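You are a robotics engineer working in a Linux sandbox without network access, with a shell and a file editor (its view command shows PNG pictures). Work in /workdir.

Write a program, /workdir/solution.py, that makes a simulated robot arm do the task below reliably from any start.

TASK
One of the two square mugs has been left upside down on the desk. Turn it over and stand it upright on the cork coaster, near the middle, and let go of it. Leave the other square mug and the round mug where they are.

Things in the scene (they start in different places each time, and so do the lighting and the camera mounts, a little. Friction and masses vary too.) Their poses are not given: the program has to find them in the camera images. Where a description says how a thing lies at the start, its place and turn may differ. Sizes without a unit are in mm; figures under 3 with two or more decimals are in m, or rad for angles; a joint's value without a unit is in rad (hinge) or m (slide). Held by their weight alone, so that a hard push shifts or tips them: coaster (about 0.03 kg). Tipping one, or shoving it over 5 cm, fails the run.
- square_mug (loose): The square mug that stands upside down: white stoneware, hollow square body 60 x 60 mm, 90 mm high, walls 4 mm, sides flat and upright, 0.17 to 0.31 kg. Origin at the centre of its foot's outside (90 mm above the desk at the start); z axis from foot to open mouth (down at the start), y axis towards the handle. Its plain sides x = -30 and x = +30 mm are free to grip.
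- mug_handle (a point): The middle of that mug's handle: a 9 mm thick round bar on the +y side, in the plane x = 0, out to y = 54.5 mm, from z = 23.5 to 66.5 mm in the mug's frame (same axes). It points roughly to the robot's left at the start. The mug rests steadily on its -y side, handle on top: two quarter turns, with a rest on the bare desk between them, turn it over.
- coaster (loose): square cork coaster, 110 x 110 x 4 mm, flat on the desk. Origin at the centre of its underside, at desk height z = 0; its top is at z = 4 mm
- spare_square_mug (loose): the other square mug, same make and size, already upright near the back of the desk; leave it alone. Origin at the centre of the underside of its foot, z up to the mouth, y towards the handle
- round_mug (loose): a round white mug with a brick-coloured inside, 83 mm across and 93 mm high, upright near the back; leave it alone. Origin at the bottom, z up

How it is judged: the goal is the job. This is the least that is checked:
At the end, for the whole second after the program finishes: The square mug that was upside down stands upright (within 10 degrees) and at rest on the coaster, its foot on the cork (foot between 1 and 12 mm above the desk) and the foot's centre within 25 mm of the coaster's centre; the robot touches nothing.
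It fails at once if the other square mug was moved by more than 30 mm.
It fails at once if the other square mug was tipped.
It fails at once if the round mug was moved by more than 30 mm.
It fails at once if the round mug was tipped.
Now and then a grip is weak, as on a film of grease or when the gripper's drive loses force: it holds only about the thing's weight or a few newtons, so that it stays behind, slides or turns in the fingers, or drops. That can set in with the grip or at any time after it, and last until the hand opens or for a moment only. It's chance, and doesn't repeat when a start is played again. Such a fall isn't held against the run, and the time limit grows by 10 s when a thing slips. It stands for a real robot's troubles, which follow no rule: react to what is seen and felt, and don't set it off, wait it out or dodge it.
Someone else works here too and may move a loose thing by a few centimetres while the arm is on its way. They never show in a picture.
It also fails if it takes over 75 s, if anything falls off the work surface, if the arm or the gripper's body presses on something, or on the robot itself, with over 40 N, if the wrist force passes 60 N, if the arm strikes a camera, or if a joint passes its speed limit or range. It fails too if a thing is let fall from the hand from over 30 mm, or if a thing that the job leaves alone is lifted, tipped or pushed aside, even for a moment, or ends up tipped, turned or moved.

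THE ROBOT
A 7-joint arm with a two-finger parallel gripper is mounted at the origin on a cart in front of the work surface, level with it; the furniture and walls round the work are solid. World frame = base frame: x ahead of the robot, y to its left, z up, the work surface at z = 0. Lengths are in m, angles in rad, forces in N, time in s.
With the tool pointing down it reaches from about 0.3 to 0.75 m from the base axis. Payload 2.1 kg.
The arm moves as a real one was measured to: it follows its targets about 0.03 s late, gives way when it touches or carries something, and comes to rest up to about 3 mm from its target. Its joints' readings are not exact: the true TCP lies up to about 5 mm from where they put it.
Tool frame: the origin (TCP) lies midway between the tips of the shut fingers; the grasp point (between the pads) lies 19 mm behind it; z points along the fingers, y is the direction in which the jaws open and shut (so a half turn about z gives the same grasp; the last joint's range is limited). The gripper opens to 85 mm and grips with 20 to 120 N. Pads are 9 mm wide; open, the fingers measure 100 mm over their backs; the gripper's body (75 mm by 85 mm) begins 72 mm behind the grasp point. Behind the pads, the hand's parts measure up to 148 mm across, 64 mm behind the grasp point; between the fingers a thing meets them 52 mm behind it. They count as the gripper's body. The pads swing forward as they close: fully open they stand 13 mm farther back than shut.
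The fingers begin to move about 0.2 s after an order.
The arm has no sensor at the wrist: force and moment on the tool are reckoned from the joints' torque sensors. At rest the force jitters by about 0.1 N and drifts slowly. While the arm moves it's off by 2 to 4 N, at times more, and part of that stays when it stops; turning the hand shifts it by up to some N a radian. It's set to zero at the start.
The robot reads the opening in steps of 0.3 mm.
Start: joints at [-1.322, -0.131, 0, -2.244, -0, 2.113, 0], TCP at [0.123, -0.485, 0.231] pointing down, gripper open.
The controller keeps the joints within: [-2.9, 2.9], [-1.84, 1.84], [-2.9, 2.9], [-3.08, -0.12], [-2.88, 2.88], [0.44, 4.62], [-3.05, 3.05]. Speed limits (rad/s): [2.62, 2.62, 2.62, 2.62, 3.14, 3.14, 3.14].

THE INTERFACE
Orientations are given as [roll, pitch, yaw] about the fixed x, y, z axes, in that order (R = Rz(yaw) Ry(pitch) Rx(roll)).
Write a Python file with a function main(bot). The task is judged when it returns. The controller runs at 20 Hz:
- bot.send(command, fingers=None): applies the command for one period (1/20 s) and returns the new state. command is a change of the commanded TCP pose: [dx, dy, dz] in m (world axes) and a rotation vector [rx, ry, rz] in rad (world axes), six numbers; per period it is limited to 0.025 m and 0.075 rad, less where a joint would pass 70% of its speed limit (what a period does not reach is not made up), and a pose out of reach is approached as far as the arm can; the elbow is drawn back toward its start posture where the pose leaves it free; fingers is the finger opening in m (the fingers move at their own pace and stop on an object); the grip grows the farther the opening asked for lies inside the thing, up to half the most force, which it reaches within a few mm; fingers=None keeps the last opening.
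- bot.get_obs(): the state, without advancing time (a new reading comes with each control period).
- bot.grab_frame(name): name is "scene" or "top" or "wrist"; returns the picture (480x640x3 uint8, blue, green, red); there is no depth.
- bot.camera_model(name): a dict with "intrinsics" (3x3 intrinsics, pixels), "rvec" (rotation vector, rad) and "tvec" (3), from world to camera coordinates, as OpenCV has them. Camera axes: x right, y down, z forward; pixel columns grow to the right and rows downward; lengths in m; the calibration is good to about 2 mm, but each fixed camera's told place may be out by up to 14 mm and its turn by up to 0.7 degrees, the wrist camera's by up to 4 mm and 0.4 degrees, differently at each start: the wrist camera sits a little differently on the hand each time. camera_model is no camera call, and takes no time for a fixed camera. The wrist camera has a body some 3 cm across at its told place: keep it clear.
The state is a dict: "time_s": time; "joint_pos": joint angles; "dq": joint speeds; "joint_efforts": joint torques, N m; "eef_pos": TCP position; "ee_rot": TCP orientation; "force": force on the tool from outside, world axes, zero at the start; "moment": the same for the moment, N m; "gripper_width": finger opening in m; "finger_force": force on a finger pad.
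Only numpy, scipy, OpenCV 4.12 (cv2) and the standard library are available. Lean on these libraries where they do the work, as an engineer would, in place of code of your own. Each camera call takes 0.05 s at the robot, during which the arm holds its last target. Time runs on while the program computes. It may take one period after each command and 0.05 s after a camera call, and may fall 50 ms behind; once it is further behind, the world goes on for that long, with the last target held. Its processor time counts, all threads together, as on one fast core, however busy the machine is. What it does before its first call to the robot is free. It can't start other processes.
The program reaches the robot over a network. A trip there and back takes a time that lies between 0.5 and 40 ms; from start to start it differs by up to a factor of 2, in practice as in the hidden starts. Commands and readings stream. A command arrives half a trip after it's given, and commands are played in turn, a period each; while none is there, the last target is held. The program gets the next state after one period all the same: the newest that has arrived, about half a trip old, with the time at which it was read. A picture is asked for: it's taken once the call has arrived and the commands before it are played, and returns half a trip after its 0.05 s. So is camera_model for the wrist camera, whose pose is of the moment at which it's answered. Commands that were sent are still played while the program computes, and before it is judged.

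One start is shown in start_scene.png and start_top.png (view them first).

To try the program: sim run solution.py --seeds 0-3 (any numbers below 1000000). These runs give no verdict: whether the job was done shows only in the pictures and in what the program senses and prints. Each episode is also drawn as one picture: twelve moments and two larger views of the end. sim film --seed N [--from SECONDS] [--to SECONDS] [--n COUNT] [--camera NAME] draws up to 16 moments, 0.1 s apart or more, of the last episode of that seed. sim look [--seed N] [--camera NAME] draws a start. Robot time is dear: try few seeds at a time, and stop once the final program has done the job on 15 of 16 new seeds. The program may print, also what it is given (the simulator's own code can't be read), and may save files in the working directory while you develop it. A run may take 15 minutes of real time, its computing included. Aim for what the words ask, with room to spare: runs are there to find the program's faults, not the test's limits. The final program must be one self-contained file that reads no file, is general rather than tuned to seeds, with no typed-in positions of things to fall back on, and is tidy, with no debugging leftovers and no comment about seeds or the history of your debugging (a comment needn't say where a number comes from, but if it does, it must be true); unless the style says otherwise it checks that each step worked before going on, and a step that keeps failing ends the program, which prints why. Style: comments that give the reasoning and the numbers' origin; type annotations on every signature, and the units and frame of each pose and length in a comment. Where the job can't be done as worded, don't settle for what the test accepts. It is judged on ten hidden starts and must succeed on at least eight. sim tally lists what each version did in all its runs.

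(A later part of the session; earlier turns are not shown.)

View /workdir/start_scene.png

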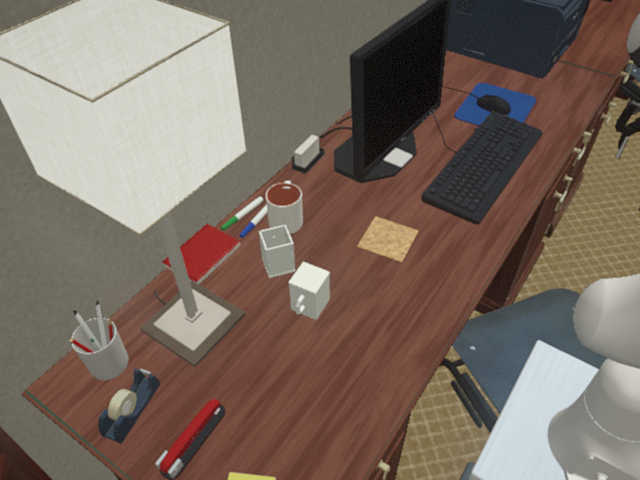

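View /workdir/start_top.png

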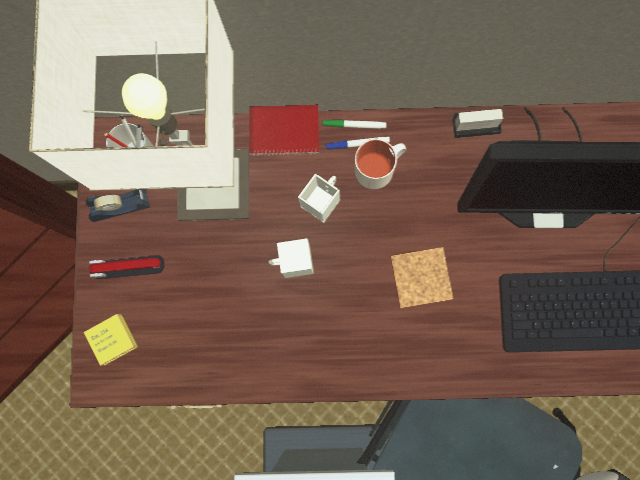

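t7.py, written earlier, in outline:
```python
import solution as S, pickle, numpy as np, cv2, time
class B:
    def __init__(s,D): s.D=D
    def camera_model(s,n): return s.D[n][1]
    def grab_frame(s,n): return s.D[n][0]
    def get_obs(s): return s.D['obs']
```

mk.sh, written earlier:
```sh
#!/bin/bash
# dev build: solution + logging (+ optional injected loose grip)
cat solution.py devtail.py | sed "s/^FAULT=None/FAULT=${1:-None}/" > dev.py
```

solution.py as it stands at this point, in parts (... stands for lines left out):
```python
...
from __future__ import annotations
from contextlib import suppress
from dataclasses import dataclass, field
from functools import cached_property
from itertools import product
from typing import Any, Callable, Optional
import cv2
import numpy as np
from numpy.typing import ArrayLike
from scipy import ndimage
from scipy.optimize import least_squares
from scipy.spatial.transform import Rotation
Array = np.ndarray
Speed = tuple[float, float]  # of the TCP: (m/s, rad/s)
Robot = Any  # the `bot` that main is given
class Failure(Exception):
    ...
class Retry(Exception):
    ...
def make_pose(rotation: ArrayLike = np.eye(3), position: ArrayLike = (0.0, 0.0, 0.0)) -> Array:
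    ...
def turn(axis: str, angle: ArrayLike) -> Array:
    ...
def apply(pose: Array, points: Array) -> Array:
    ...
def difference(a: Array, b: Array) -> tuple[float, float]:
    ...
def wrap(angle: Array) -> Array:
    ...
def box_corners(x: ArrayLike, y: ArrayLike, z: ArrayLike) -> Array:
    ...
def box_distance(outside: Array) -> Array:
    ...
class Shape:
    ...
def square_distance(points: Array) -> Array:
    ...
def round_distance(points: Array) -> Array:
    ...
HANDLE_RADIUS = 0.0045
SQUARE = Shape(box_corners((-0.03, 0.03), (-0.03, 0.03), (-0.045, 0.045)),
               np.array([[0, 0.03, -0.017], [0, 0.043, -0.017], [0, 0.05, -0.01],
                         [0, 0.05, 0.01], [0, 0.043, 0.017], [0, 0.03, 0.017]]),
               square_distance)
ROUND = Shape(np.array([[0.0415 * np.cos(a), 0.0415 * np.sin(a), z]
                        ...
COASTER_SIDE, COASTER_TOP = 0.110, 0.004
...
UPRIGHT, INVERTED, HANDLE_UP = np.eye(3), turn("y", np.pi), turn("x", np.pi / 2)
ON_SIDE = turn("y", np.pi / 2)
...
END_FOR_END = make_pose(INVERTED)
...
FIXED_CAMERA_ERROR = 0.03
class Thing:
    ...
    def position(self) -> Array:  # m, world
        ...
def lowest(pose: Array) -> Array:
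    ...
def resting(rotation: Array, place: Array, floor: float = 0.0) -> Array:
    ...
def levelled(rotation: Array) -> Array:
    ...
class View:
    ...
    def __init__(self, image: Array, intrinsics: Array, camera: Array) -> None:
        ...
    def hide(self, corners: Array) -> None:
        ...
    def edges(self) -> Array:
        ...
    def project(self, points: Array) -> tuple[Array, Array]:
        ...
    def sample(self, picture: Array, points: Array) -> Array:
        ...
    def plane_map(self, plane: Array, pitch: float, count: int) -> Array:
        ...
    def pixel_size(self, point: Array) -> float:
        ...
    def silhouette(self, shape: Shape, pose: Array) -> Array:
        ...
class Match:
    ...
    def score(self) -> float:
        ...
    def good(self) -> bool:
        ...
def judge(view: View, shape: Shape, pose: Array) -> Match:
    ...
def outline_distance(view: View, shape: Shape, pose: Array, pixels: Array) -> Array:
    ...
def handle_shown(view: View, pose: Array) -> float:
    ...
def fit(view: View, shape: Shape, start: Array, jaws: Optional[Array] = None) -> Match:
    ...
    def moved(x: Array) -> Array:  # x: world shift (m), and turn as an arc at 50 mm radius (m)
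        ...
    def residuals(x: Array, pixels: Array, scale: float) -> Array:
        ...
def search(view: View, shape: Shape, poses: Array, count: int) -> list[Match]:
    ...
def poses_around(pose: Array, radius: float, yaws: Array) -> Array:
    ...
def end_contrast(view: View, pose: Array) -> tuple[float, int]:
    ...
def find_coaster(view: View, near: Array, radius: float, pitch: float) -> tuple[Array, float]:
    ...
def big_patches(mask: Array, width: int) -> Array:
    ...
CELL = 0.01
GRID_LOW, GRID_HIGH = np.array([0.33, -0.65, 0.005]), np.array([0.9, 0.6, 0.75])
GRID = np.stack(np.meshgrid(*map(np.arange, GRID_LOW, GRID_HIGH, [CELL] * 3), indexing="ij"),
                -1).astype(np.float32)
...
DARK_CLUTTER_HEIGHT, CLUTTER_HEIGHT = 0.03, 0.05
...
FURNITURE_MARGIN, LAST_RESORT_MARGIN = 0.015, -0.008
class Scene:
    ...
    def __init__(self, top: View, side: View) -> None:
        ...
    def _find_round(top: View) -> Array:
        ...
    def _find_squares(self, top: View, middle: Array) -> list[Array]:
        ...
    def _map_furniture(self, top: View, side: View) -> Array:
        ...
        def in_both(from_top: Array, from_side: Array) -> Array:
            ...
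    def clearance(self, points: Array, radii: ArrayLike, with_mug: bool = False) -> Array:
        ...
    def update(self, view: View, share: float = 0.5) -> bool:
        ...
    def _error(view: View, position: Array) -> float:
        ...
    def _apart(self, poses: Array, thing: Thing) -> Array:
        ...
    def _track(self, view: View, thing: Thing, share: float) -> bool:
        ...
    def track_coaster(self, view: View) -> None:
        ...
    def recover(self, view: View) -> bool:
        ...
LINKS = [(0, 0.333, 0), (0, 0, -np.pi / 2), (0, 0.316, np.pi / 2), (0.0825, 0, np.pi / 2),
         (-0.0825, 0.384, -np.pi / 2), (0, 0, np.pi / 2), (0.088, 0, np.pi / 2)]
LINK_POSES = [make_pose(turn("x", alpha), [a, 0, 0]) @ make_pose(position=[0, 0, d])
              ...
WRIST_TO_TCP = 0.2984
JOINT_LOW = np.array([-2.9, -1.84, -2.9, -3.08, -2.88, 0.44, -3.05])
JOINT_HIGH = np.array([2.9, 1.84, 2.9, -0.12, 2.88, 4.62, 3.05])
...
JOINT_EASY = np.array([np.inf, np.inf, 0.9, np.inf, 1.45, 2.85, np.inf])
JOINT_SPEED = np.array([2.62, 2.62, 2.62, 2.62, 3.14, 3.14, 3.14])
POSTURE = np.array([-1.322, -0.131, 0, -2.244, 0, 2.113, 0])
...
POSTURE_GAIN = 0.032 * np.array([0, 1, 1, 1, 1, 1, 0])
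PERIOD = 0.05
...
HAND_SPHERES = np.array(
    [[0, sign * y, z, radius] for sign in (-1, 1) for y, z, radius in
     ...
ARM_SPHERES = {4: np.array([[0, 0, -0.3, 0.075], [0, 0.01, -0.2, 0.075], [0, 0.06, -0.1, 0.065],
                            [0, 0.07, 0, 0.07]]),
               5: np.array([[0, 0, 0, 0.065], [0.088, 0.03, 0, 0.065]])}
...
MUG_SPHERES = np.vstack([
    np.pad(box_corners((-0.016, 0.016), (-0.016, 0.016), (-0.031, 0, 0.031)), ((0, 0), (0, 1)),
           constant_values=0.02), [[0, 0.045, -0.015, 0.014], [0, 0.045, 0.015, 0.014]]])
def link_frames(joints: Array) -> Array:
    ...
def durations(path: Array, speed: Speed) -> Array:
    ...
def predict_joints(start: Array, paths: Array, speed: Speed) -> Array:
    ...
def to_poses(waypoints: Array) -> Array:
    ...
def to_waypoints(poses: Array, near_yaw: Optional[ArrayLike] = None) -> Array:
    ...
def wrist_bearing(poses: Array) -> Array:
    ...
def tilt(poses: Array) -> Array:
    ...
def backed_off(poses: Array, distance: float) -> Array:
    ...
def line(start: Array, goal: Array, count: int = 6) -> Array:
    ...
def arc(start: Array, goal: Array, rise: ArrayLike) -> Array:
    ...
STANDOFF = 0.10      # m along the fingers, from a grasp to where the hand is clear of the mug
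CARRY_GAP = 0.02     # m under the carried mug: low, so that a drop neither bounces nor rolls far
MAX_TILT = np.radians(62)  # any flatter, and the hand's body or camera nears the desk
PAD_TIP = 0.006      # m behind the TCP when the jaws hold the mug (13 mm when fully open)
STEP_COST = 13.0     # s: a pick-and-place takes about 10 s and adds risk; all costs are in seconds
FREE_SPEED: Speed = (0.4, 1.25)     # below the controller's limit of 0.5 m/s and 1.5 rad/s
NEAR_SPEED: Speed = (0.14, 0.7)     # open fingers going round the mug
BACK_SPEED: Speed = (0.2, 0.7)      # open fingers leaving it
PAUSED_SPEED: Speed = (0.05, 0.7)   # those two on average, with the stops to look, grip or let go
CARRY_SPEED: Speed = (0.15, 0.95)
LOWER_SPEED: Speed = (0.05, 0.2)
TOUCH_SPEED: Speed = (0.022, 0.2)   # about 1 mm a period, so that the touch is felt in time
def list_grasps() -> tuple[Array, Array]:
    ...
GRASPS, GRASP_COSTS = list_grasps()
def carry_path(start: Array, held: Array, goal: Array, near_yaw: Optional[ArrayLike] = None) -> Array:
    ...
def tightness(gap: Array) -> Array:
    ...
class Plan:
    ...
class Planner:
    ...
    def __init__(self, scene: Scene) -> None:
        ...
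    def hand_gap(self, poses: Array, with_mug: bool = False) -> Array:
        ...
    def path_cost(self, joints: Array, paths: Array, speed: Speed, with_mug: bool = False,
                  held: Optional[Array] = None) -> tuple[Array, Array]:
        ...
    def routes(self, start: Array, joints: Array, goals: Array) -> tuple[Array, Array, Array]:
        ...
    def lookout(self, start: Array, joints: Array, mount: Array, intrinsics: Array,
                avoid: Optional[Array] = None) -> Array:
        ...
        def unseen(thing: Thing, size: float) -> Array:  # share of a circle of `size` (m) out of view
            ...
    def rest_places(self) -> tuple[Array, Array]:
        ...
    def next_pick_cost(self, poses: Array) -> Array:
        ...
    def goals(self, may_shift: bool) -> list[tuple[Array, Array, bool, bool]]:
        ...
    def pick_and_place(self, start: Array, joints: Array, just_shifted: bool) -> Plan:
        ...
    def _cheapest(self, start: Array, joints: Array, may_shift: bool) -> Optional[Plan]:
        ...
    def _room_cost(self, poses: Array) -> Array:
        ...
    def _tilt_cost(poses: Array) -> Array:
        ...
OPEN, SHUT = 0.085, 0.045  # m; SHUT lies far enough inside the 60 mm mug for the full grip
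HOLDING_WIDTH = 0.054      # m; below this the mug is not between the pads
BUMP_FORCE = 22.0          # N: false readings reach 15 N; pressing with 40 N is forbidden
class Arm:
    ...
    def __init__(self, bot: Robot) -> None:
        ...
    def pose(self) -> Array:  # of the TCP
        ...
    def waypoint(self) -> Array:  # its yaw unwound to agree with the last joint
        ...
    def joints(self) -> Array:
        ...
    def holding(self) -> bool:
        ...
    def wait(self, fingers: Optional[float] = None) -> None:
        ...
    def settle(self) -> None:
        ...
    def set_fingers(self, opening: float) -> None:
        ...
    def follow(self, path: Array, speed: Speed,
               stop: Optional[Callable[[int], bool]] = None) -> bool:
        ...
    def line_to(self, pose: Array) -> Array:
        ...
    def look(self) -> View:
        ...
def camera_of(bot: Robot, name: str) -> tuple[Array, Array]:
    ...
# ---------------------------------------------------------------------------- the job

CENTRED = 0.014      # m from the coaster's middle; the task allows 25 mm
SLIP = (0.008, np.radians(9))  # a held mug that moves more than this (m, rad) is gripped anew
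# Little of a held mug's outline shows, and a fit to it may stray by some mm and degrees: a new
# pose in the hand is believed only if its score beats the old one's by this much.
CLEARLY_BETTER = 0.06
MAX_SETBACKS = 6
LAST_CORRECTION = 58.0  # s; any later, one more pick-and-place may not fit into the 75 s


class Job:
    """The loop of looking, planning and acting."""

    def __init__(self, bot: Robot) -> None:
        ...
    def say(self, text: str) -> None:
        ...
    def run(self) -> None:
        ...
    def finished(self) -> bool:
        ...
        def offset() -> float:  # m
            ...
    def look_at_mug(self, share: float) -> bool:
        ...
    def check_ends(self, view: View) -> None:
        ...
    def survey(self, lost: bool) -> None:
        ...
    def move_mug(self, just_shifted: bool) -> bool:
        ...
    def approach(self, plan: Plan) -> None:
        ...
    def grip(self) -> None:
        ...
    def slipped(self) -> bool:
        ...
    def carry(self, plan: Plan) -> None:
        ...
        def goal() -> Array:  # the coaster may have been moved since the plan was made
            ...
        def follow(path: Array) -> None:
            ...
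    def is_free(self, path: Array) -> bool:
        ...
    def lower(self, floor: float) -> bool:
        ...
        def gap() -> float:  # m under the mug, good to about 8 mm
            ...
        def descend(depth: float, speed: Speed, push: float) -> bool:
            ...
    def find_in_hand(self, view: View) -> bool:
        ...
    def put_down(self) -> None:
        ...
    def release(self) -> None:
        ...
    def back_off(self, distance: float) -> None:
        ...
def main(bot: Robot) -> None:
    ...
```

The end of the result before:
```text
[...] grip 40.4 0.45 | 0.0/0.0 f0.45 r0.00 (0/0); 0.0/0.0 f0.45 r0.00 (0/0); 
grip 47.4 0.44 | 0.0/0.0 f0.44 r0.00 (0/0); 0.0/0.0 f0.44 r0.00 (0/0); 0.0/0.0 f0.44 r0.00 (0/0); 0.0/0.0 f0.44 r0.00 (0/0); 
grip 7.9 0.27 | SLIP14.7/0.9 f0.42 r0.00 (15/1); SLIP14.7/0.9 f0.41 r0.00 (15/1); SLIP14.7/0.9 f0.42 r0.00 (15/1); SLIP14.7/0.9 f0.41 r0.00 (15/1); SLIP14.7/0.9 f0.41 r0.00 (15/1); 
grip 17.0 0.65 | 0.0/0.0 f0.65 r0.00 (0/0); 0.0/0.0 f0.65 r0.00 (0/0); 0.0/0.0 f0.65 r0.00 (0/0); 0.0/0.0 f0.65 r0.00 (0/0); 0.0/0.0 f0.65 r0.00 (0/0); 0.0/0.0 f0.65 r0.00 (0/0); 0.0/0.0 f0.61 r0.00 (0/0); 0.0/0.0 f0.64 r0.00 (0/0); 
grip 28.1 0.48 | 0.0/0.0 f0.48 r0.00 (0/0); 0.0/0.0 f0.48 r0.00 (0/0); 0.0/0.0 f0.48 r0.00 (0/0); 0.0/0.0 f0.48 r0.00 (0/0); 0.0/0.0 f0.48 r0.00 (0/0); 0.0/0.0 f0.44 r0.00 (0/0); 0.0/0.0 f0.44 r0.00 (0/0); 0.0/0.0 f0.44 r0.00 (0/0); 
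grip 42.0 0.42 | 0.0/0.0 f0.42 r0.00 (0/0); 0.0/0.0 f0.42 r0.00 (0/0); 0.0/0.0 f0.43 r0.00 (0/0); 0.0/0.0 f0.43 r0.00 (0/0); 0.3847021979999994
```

```bash
cd /workdir && sim run solution.py --seeds 100-103
```

```text
seed 100: ran (37.6 s, 1.38 s of it while the program computed)
  peaks (forces smoothed over 0.04 s; joint_speed as a share of its limit): {'wrist_N': 8.95, 'joint_speed': 0.58}
  printed:
      3.0 s  shifting the mug into the open
     12.6 s  laying the mug on its side
     23.2 s  taking the mug to the coaster
     36.2 s  the mug's middle is 5 mm from the coaster's
     36.2 s  done: the mug stands upright on the coaster
seed 101: ran (57.59 s, 2.38 s of it while the program computed)
  peaks (forces smoothed over 0.04 s; joint_speed as a share of its limit): {'wrist_N': 9.42, 'joint_speed': 0.57}
  printed:
      2.8 s  shifting the mug into the open
     11.5 s  laying the mug on its side
     22.2 s  taking the mug to the coaster
     29.1 s  setback: the mug is not properly between the fingers
     29.1 s  taking the mug to the coaster
     34.5 s  setback: the mug is not properly between the fingers
     34.5 s  taking the mug to the coaster
     40.0 s  setback: the mug is not properly between the fingers
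     40.0 s  taking the mug to the coaster
     45.5 s  setback: the mug is not properly between the fingers
     45.5 s  taking the mug to the coaster
     51.0 s  setback: the mug is not properly between the fingers
     51.0 s  taking the mug to the coaster
     56.3 s  setback: the mug is not properly between the fingers
    stopped: 6 setbacks, the last being that the mug is not properly between the fingers
seed 102: ran (37.01 s, 1.12 s of it while the program computed)
  peaks (forces smoothed over 0.04 s; joint_speed as a share of its limit): {'wrist_N': 9.2, 'joint_speed': 0.58}; upsets: ['square_mug was moved 26 mm at 3.0 s']
  printed:
      2.7 s  shifting the mug into the open
      4.0 s  setback: things are not where they were
      4.0 s  shifting the mug into the open
     12.2 s  laying the mug on its side
     23.0 s  taking the mug to the coaster
     35.6 s  the mug's middle is 3 mm from the coaster's
     35.6 s  done: the mug stands upright on the coaster
seed 103: ran (39.63 s, 1.33 s of it while the program computed)
  peaks (forces smoothed over 0.04 s; joint_speed as a share of its limit): {'wrist_N': 7.58, 'joint_speed': 0.56}; upsets: ['square_mug was moved 18 mm at 2.2 s']
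  printed:
      3.0 s  shifting the mug into the open
     12.2 s  laying the mug on its side
     22.6 s  taking the mug to the coaster
     38.3 s  the mug's middle is 5 mm from the coaster's
     38.3 s  done: the mug stands upright on the coaster
seed 100 drawn, picture: /workdir/pics/film_30_100.png
seed 101 drawn, picture: /workdir/pics/film_30_101.png
seed 102 drawn, picture: /workdir/pics/film_30_102.png
seed 103 drawn, picture: /workdir/pics/film_30_103.png
4 run
```

View /workdir/pics/film_30_101.png

```bash
cd /workdir && sim film --seed 101 --from 22 --to 30 --n 12 --camera wrist
```

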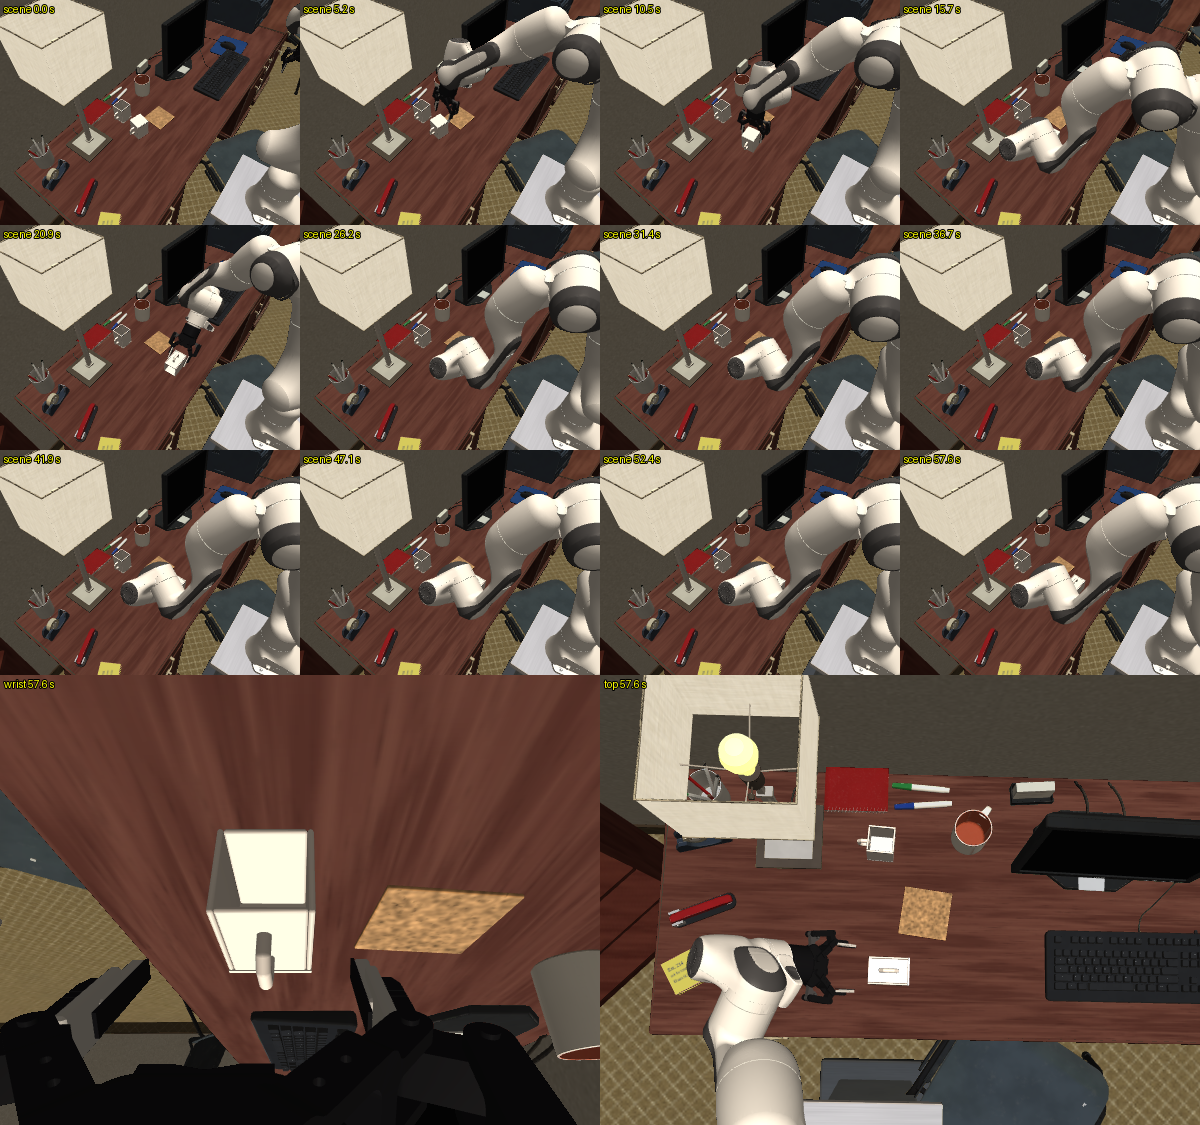

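```text
picture: /workdir/pics/part_1_101.png
```

View /workdir/pics/part_1_101.png

```bash
cd /workdir && ./mk.sh && sed -i 's/^MAX_SETBACKS = 6/MAX_SETBACKS = 1/' dev.py && sim run dev.py --seeds 101
```

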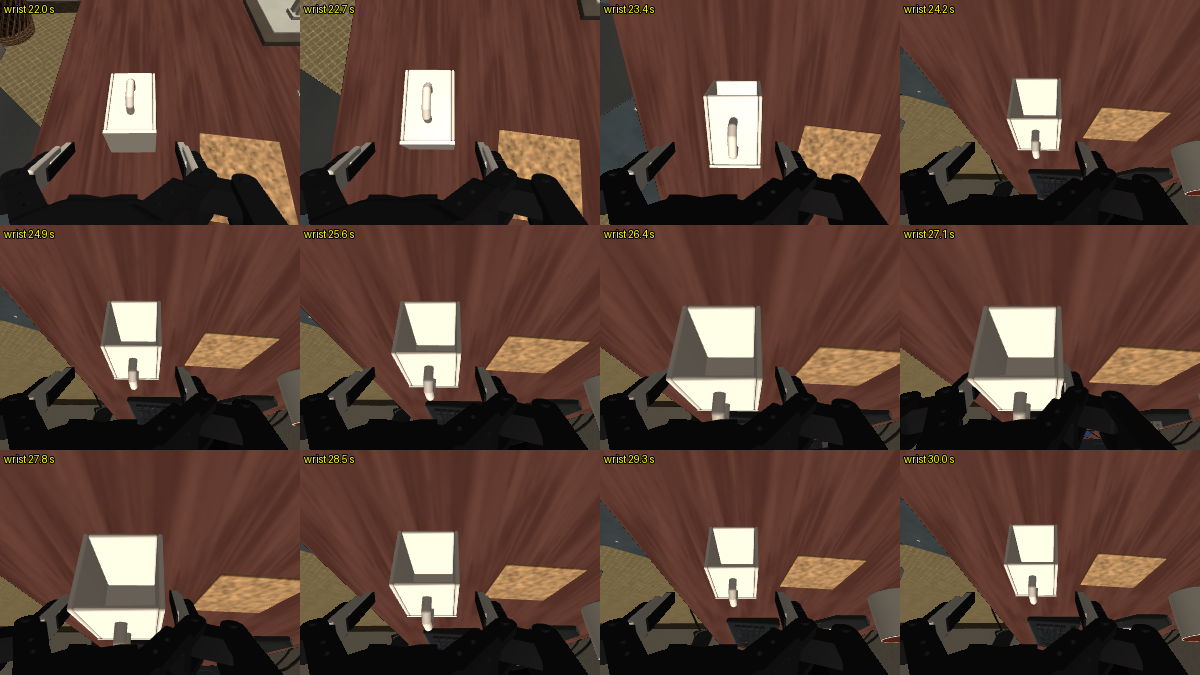

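```text
seed 101: ran (36.85 s, 1.23 s of it while the program computed)
  peaks (forces smoothed over 0.04 s; joint_speed as a share of its limit): {'wrist_N': 9.4, 'joint_speed': 0.56}
  printed:
          survey 0.0-2.8 None mug [0.594 0.01  0.047] up [-0.  0. -1.] [ 0.72  -0.018]~6 [ 0.752 -0.222]~6 [ 0.569 -0.123]~6
          plan cost 28.9 pick [ 0.59  0.01  0.26 -1.83] place [ 0.51  0.04  0.26 -1.48] gap 0.028 jaw 0 margin 0.015
      2.8 s  shifting the mug into the open
          look_at_mug 4.3-4.3 True mug [0.595 0.012 0.05 ] up [-0.  0. -1.] [ 0.721 -0.016]~4 [ 0.752 -0.222]~6 [ 0.569 -0.121]~7
          look_at_mug 5.1-5.1 True mug [0.595 0.013 0.05 ] up [-0.  0. -1.] [ 0.721 -0.016]~4 [ 0.752 -0.222]~6 [ 0.569 -0.121]~10
          grip 6.1-6.6 None held [-0.0001  0.     -0.0075] mount [-0.0656 -0.0215 -0.1715]
          carry 6.6-8.3 None 
          lower 8.3-9.9 True gap 3.5 up [ 0.  0. -1.] F [-3.1  0.9 10.3] w 0.059
          look_at_mug 11.5-11.5 True mug [0.51 0.04 0.05] up [-0. -0. -1.] [ 0.724 -0.016]~5 [ 0.752 -0.222]~6 [ 0.569 -0.121]~10
          plan cost 17.4 pick [ 0.51  0.03 -0.79 -1.48] place [ 0.43  0.    0.79 -1.57] gap 0.117 jaw 0 margin 0.015
     11.5 s  laying the mug on its side
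          look_at_mug 13.4-13.4 True mug [0.511 0.043 0.05 ] up [-0. -0. -1.] [ 0.724 -0.016]~5 [ 0.752 -0.222]~6 [ 0.569 -0.121]~10
          look_at_mug 14.2-14.2 True mug [0.51  0.043 0.05 ] up [-0. -0. -1.] [ 0.724 -0.016]~5 [ 0.752 -0.222]~6 [ 0.569 -0.121]~10
          grip 15.3-15.8 None held [-0.0004  0.     -0.0058] mount [-0.0656 -0.0211 -0.1715]
          carry 15.8-18.9 None 
          lower 18.9-20.6 True gap -1.0 up [ 0.  1. -0.] F [-2.4  1.4  6.5] w 0.059
          look_at_mug 22.2-22.2 True mug [ 0.429 -0.002  0.028] up [0. 1. 0.] [ 0.724 -0.016]~5 [ 0.752 -0.222]~6 [ 0.569 -0.121]~9
          plan cost 3.9 pick [ 0.43 -0.01 -0.79 -1.58] place [ 0.57 -0.12  0.79 -2.36] gap 0.062 jaw 0 margin 0.015
     22.2 s  taking the mug to the coaster
          look_at_mug 24.6-24.6 True mug [0.432 0.002 0.034] up [0. 1. 0.] [ 0.724 -0.016]~5 [ 0.752 -0.222]~6 [ 0.569 -0.121]~9
          look_at_mug 25.5-25.5 True mug [0.431 0.002 0.034] up [0. 1. 0.] [ 0.724 -0.016]~5 [ 0.752 -0.222]~6 [ 0.569 -0.121]~9
          grip 26.5-27.0 None held [-0.0005  0.     -0.006 ] mount [-0.0656 -0.0212 -0.1715]
          carry 27.0-30.3 None 
          lower 30.3-32.1 True gap 3.0 up [0. 0. 1.] F [0.5 0.8 5.3] w 0.059
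          look_at_mug 33.7-33.7 True mug [ 0.567 -0.121  0.047] up [0. 0. 1.] [ 0.724 -0.016]~5 [ 0.753 -0.217]~7 [ 0.567 -0.12 ]~6
          survey 33.7-35.4 None mug [ 0.57  -0.122  0.046] up [0. 0. 1.] [ 0.719 -0.017]~6 [ 0.751 -0.219]~6 [ 0.567 -0.12 ]~7
     35.4 s  the mug's middle is 3 mm from the coaster's
     35.4 s  done: the mug stands upright on the coaster
    max |F| 20.7 qmax [1.32 0.44 0.5  2.62 1.33 2.56 2.66] file 15
seed 101 drawn, picture: /workdir/pics/film_31_101.png
1 run
```

```bash
cd /workdir && cat > t20.py <<'E'
from t7 import *
class WB:
    def grab_frame(s,n): return s.im
b=B(pickle.load(open('d/p0.pkl','rb')));arm=S.Arm(b);arm.bot=WB()
arm.mount[:3,3]=[-0.0656,-0.0212,-0.1715]
SH,L=pickle.load(open('d/r15.pkl','rb'));W=[x for x in SH if x[0]=='wrist'];o=[]
for x in W:
    if not 24<x[2]['time_s']<28.3: continue
    arm.state=x[2];arm.bot.im=x[1];v=arm.look()
    P=S.resting(S.turn('z',np.pi)@S.HANDLE_UP,np.array([.431,.002]));P[2,3]=.034
    m=S.fit(v,S.SQUARE,P,jaws=arm.pose[:3,1] if arm.holding else None);print(x[2]['time_s'],m.pose[:3,3],round(m.found,2),round(m.refuted,2))
    im=x[1].copy();im[v.white]=im[v.white]//2+np.uint8([120,0,0]);im[v.black]=(90,0,90);im[v.ground]//=2;im[v.outline]=(0,0,255)
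    cv2.drawContours(im,cv2.findContours(v.silhouette(S.SQUARE,m.pose),0,1)[0],-1,(0,255,0),1)
    o.append(np.vstack([x[1],im]))
    if len(o)==3:
        pickle.dump(x,open('d/x.pkl','wb'))
cv2.imwrite('d/a.png',np.hstack(o[1:4]))
E
python3 t20.py
```

View /workdir/d/a.png

```text
24.675 [0.432 0.002 0.034] 1.0 0.0
25.5833 [0.432 0.002 0.034] 1.0 0.0
27.0417 [0.432 0.002 0.033] 0.62 0.0
27.1 [0.432 0.002 0.033] 0.62 0.0
27.4583 [0.436 0.007 0.049] 0.46 0.15
27.8167 [0.431 0.005 0.048] 0.07 0.5
28.1833 [0.439 0.004 0.076] 0.09 0.53
```

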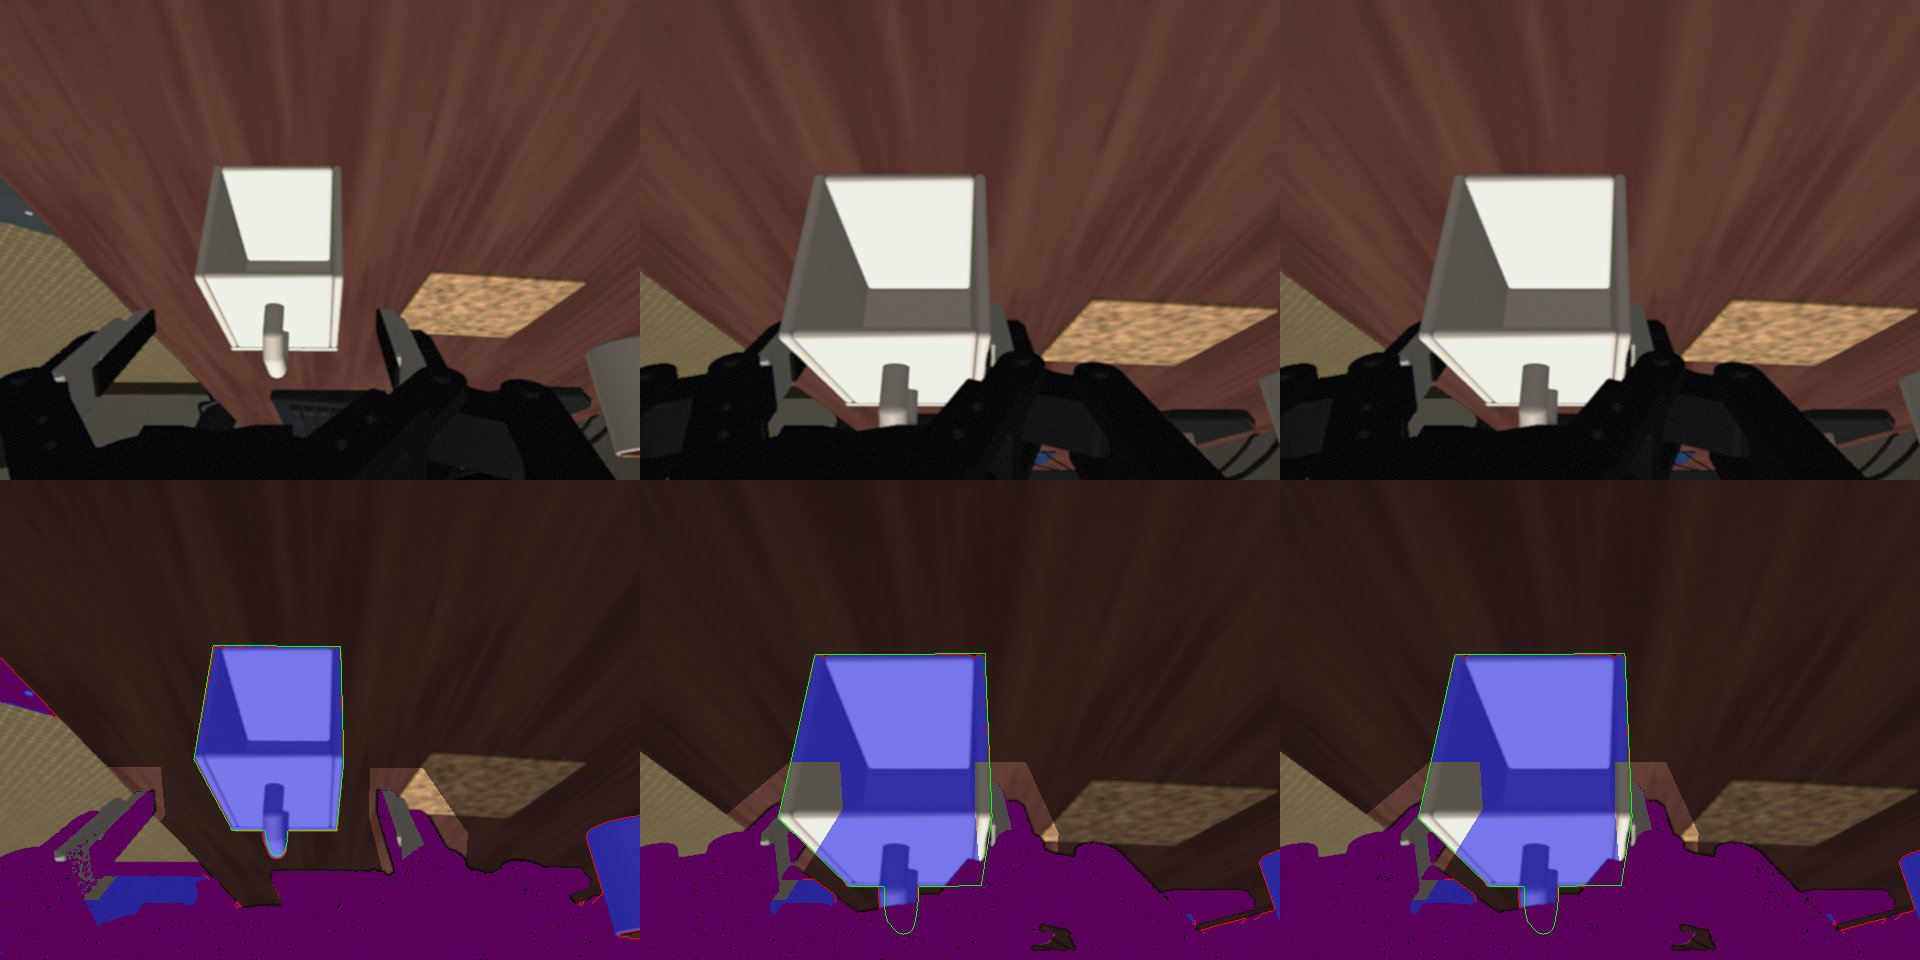

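```bash
cd /workdir && cat > t21.py <<'E'
from t7 import *
class WB:
    def grab_frame(s,n): return s.im
b=B(pickle.load(open('d/p0.pkl','rb')));arm=S.Arm(b);arm.bot=WB()
arm.mount[:3,3]=[-0.0656,-0.0212,-0.1715]
SH,L=pickle.load(open('d/r15.pkl','rb'));W=[x for x in SH if x[0]=='wrist'];o=[]
print([(round(o['time_s'],2),round(o['gripper_width'],4),round(o['finger_force'])) for c,o in L if 26.4<o['time_s']<27.4])
print([(round(o['time_s'],2),round(o['gripper_width'],4),round(o['finger_force'])) for c,o in L if 6<o['time_s']<6.9])
def view(t):
    x=min(W,key=lambda x:abs(x[2]['time_s']-t));arm.state=x[2];arm.bot.im=x[1];return arm.look()
rng=np.random.default_rng(0)
for flip in (0,np.pi):
  P=S.resting(S.turn('z',flip)@S.HANDLE_UP,np.array([.431,.002]));P=S.fit(view(25.58),S.SQUARE,P).pose
  for t in (27.04,27.1):
    v=view(t);r=[]
    for k in range(60):
        Q=S.make_pose(S.turn('z',rng.normal()*.015)@P[:3,:3],P[:3,3]+rng.normal(size=3)*.0015)
        m=S.fit(v,S.SQUARE,Q,jaws=arm.pose[:3,1]);r.append([m.found,m.refuted,m.good,S.difference(m.pose,P)[0]*1e3])
    r=np.array(r);print(flip,t,r.min(0),r.max(0),r.mean(0))
E
python3 t21.py
```

```text
[(26.43, 0.085, 0), (26.48, 0.085, 0), (26.53, 0.085, 0), (26.58, 0.085, 0), (26.63, 0.085, 0), (26.68, 0.085, 0), (26.73, 0.0803, 0), (26.78, 0.0728, 0), (26.83, 0.0653, 0), (26.88, 0.0585, 65), (26.93, 0.0585, 65), (26.98, 0.0585, 65), (27.15, 0.0585, 65), (27.2, 0.0585, 65), (27.25, 0.0585, 65), (27.3, 0.0585, 65), (27.35, 0.0585, 65)]
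[(6.05, 0.0855, 0), (6.1, 0.0855, 0), (6.15, 0.0855, 0), (6.2, 0.0855, 0), (6.25, 0.0855, 0), (6.3, 0.0855, 0), (6.35, 0.0805, 0), (6.4, 0.0733, 0), (6.45, 0.0658, 0), (6.5, 0.0588, 60), (6.55, 0.0588, 66), (6.6, 0.0588, 66), (6.78, 0.0588, 67), (6.83, 0.0588, 67), (6.88, 0.0588, 67)]
0 27.04 [0.607 0.    1.    0.772] [0.642 0.    1.    3.619] [0.627 0.    1.    1.426]
0 27.1 [0.601 0.    1.    0.784] [0.642 0.002 1.    3.742] [0.627 0.    1.    1.531]
3.141592653589793 27.04 [0.605 0.    1.    0.762] [0.64  0.    1.    3.624] [0.625 0.    1.    1.389]
3.141592653589793 27.1 [0.595 0.    1.    0.78 ] [0.642 0.004 1.    3.709] [0.627 0.    1.    1.612]
```

```bash
cd /workdir && cp pics/part_1_101.png d/first.png && sim film --seed 101 --from 22 --to 30 --n 12 --camera wrist && ls -t pics | head -3 && python3 -c "
import cv2,numpy as np,glob,os
a=cv2.imread('d/first.png');b=cv2.imread(max(glob.glob('pics/part_*_101.png'),key=os.path.getmtime))
def t(i,k): return cv2.resize(i[k//4*225:k//4*225+225,k%4*300:k%4*300+300],None,fx=2.1,fy=2.1,interpolation=cv2.INTER_CUBIC)
cv2.imwrite('d/a.png',np.vstack([np.hstack([t(i,k) for k in (6,7,8)]) for i in (a,b)]))"
```

View /workdir/d/a.png

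```text
picture: /workdir/pics/part_2_101.png
part_2_101.png
film_31_101.png
part_1_101.png
```

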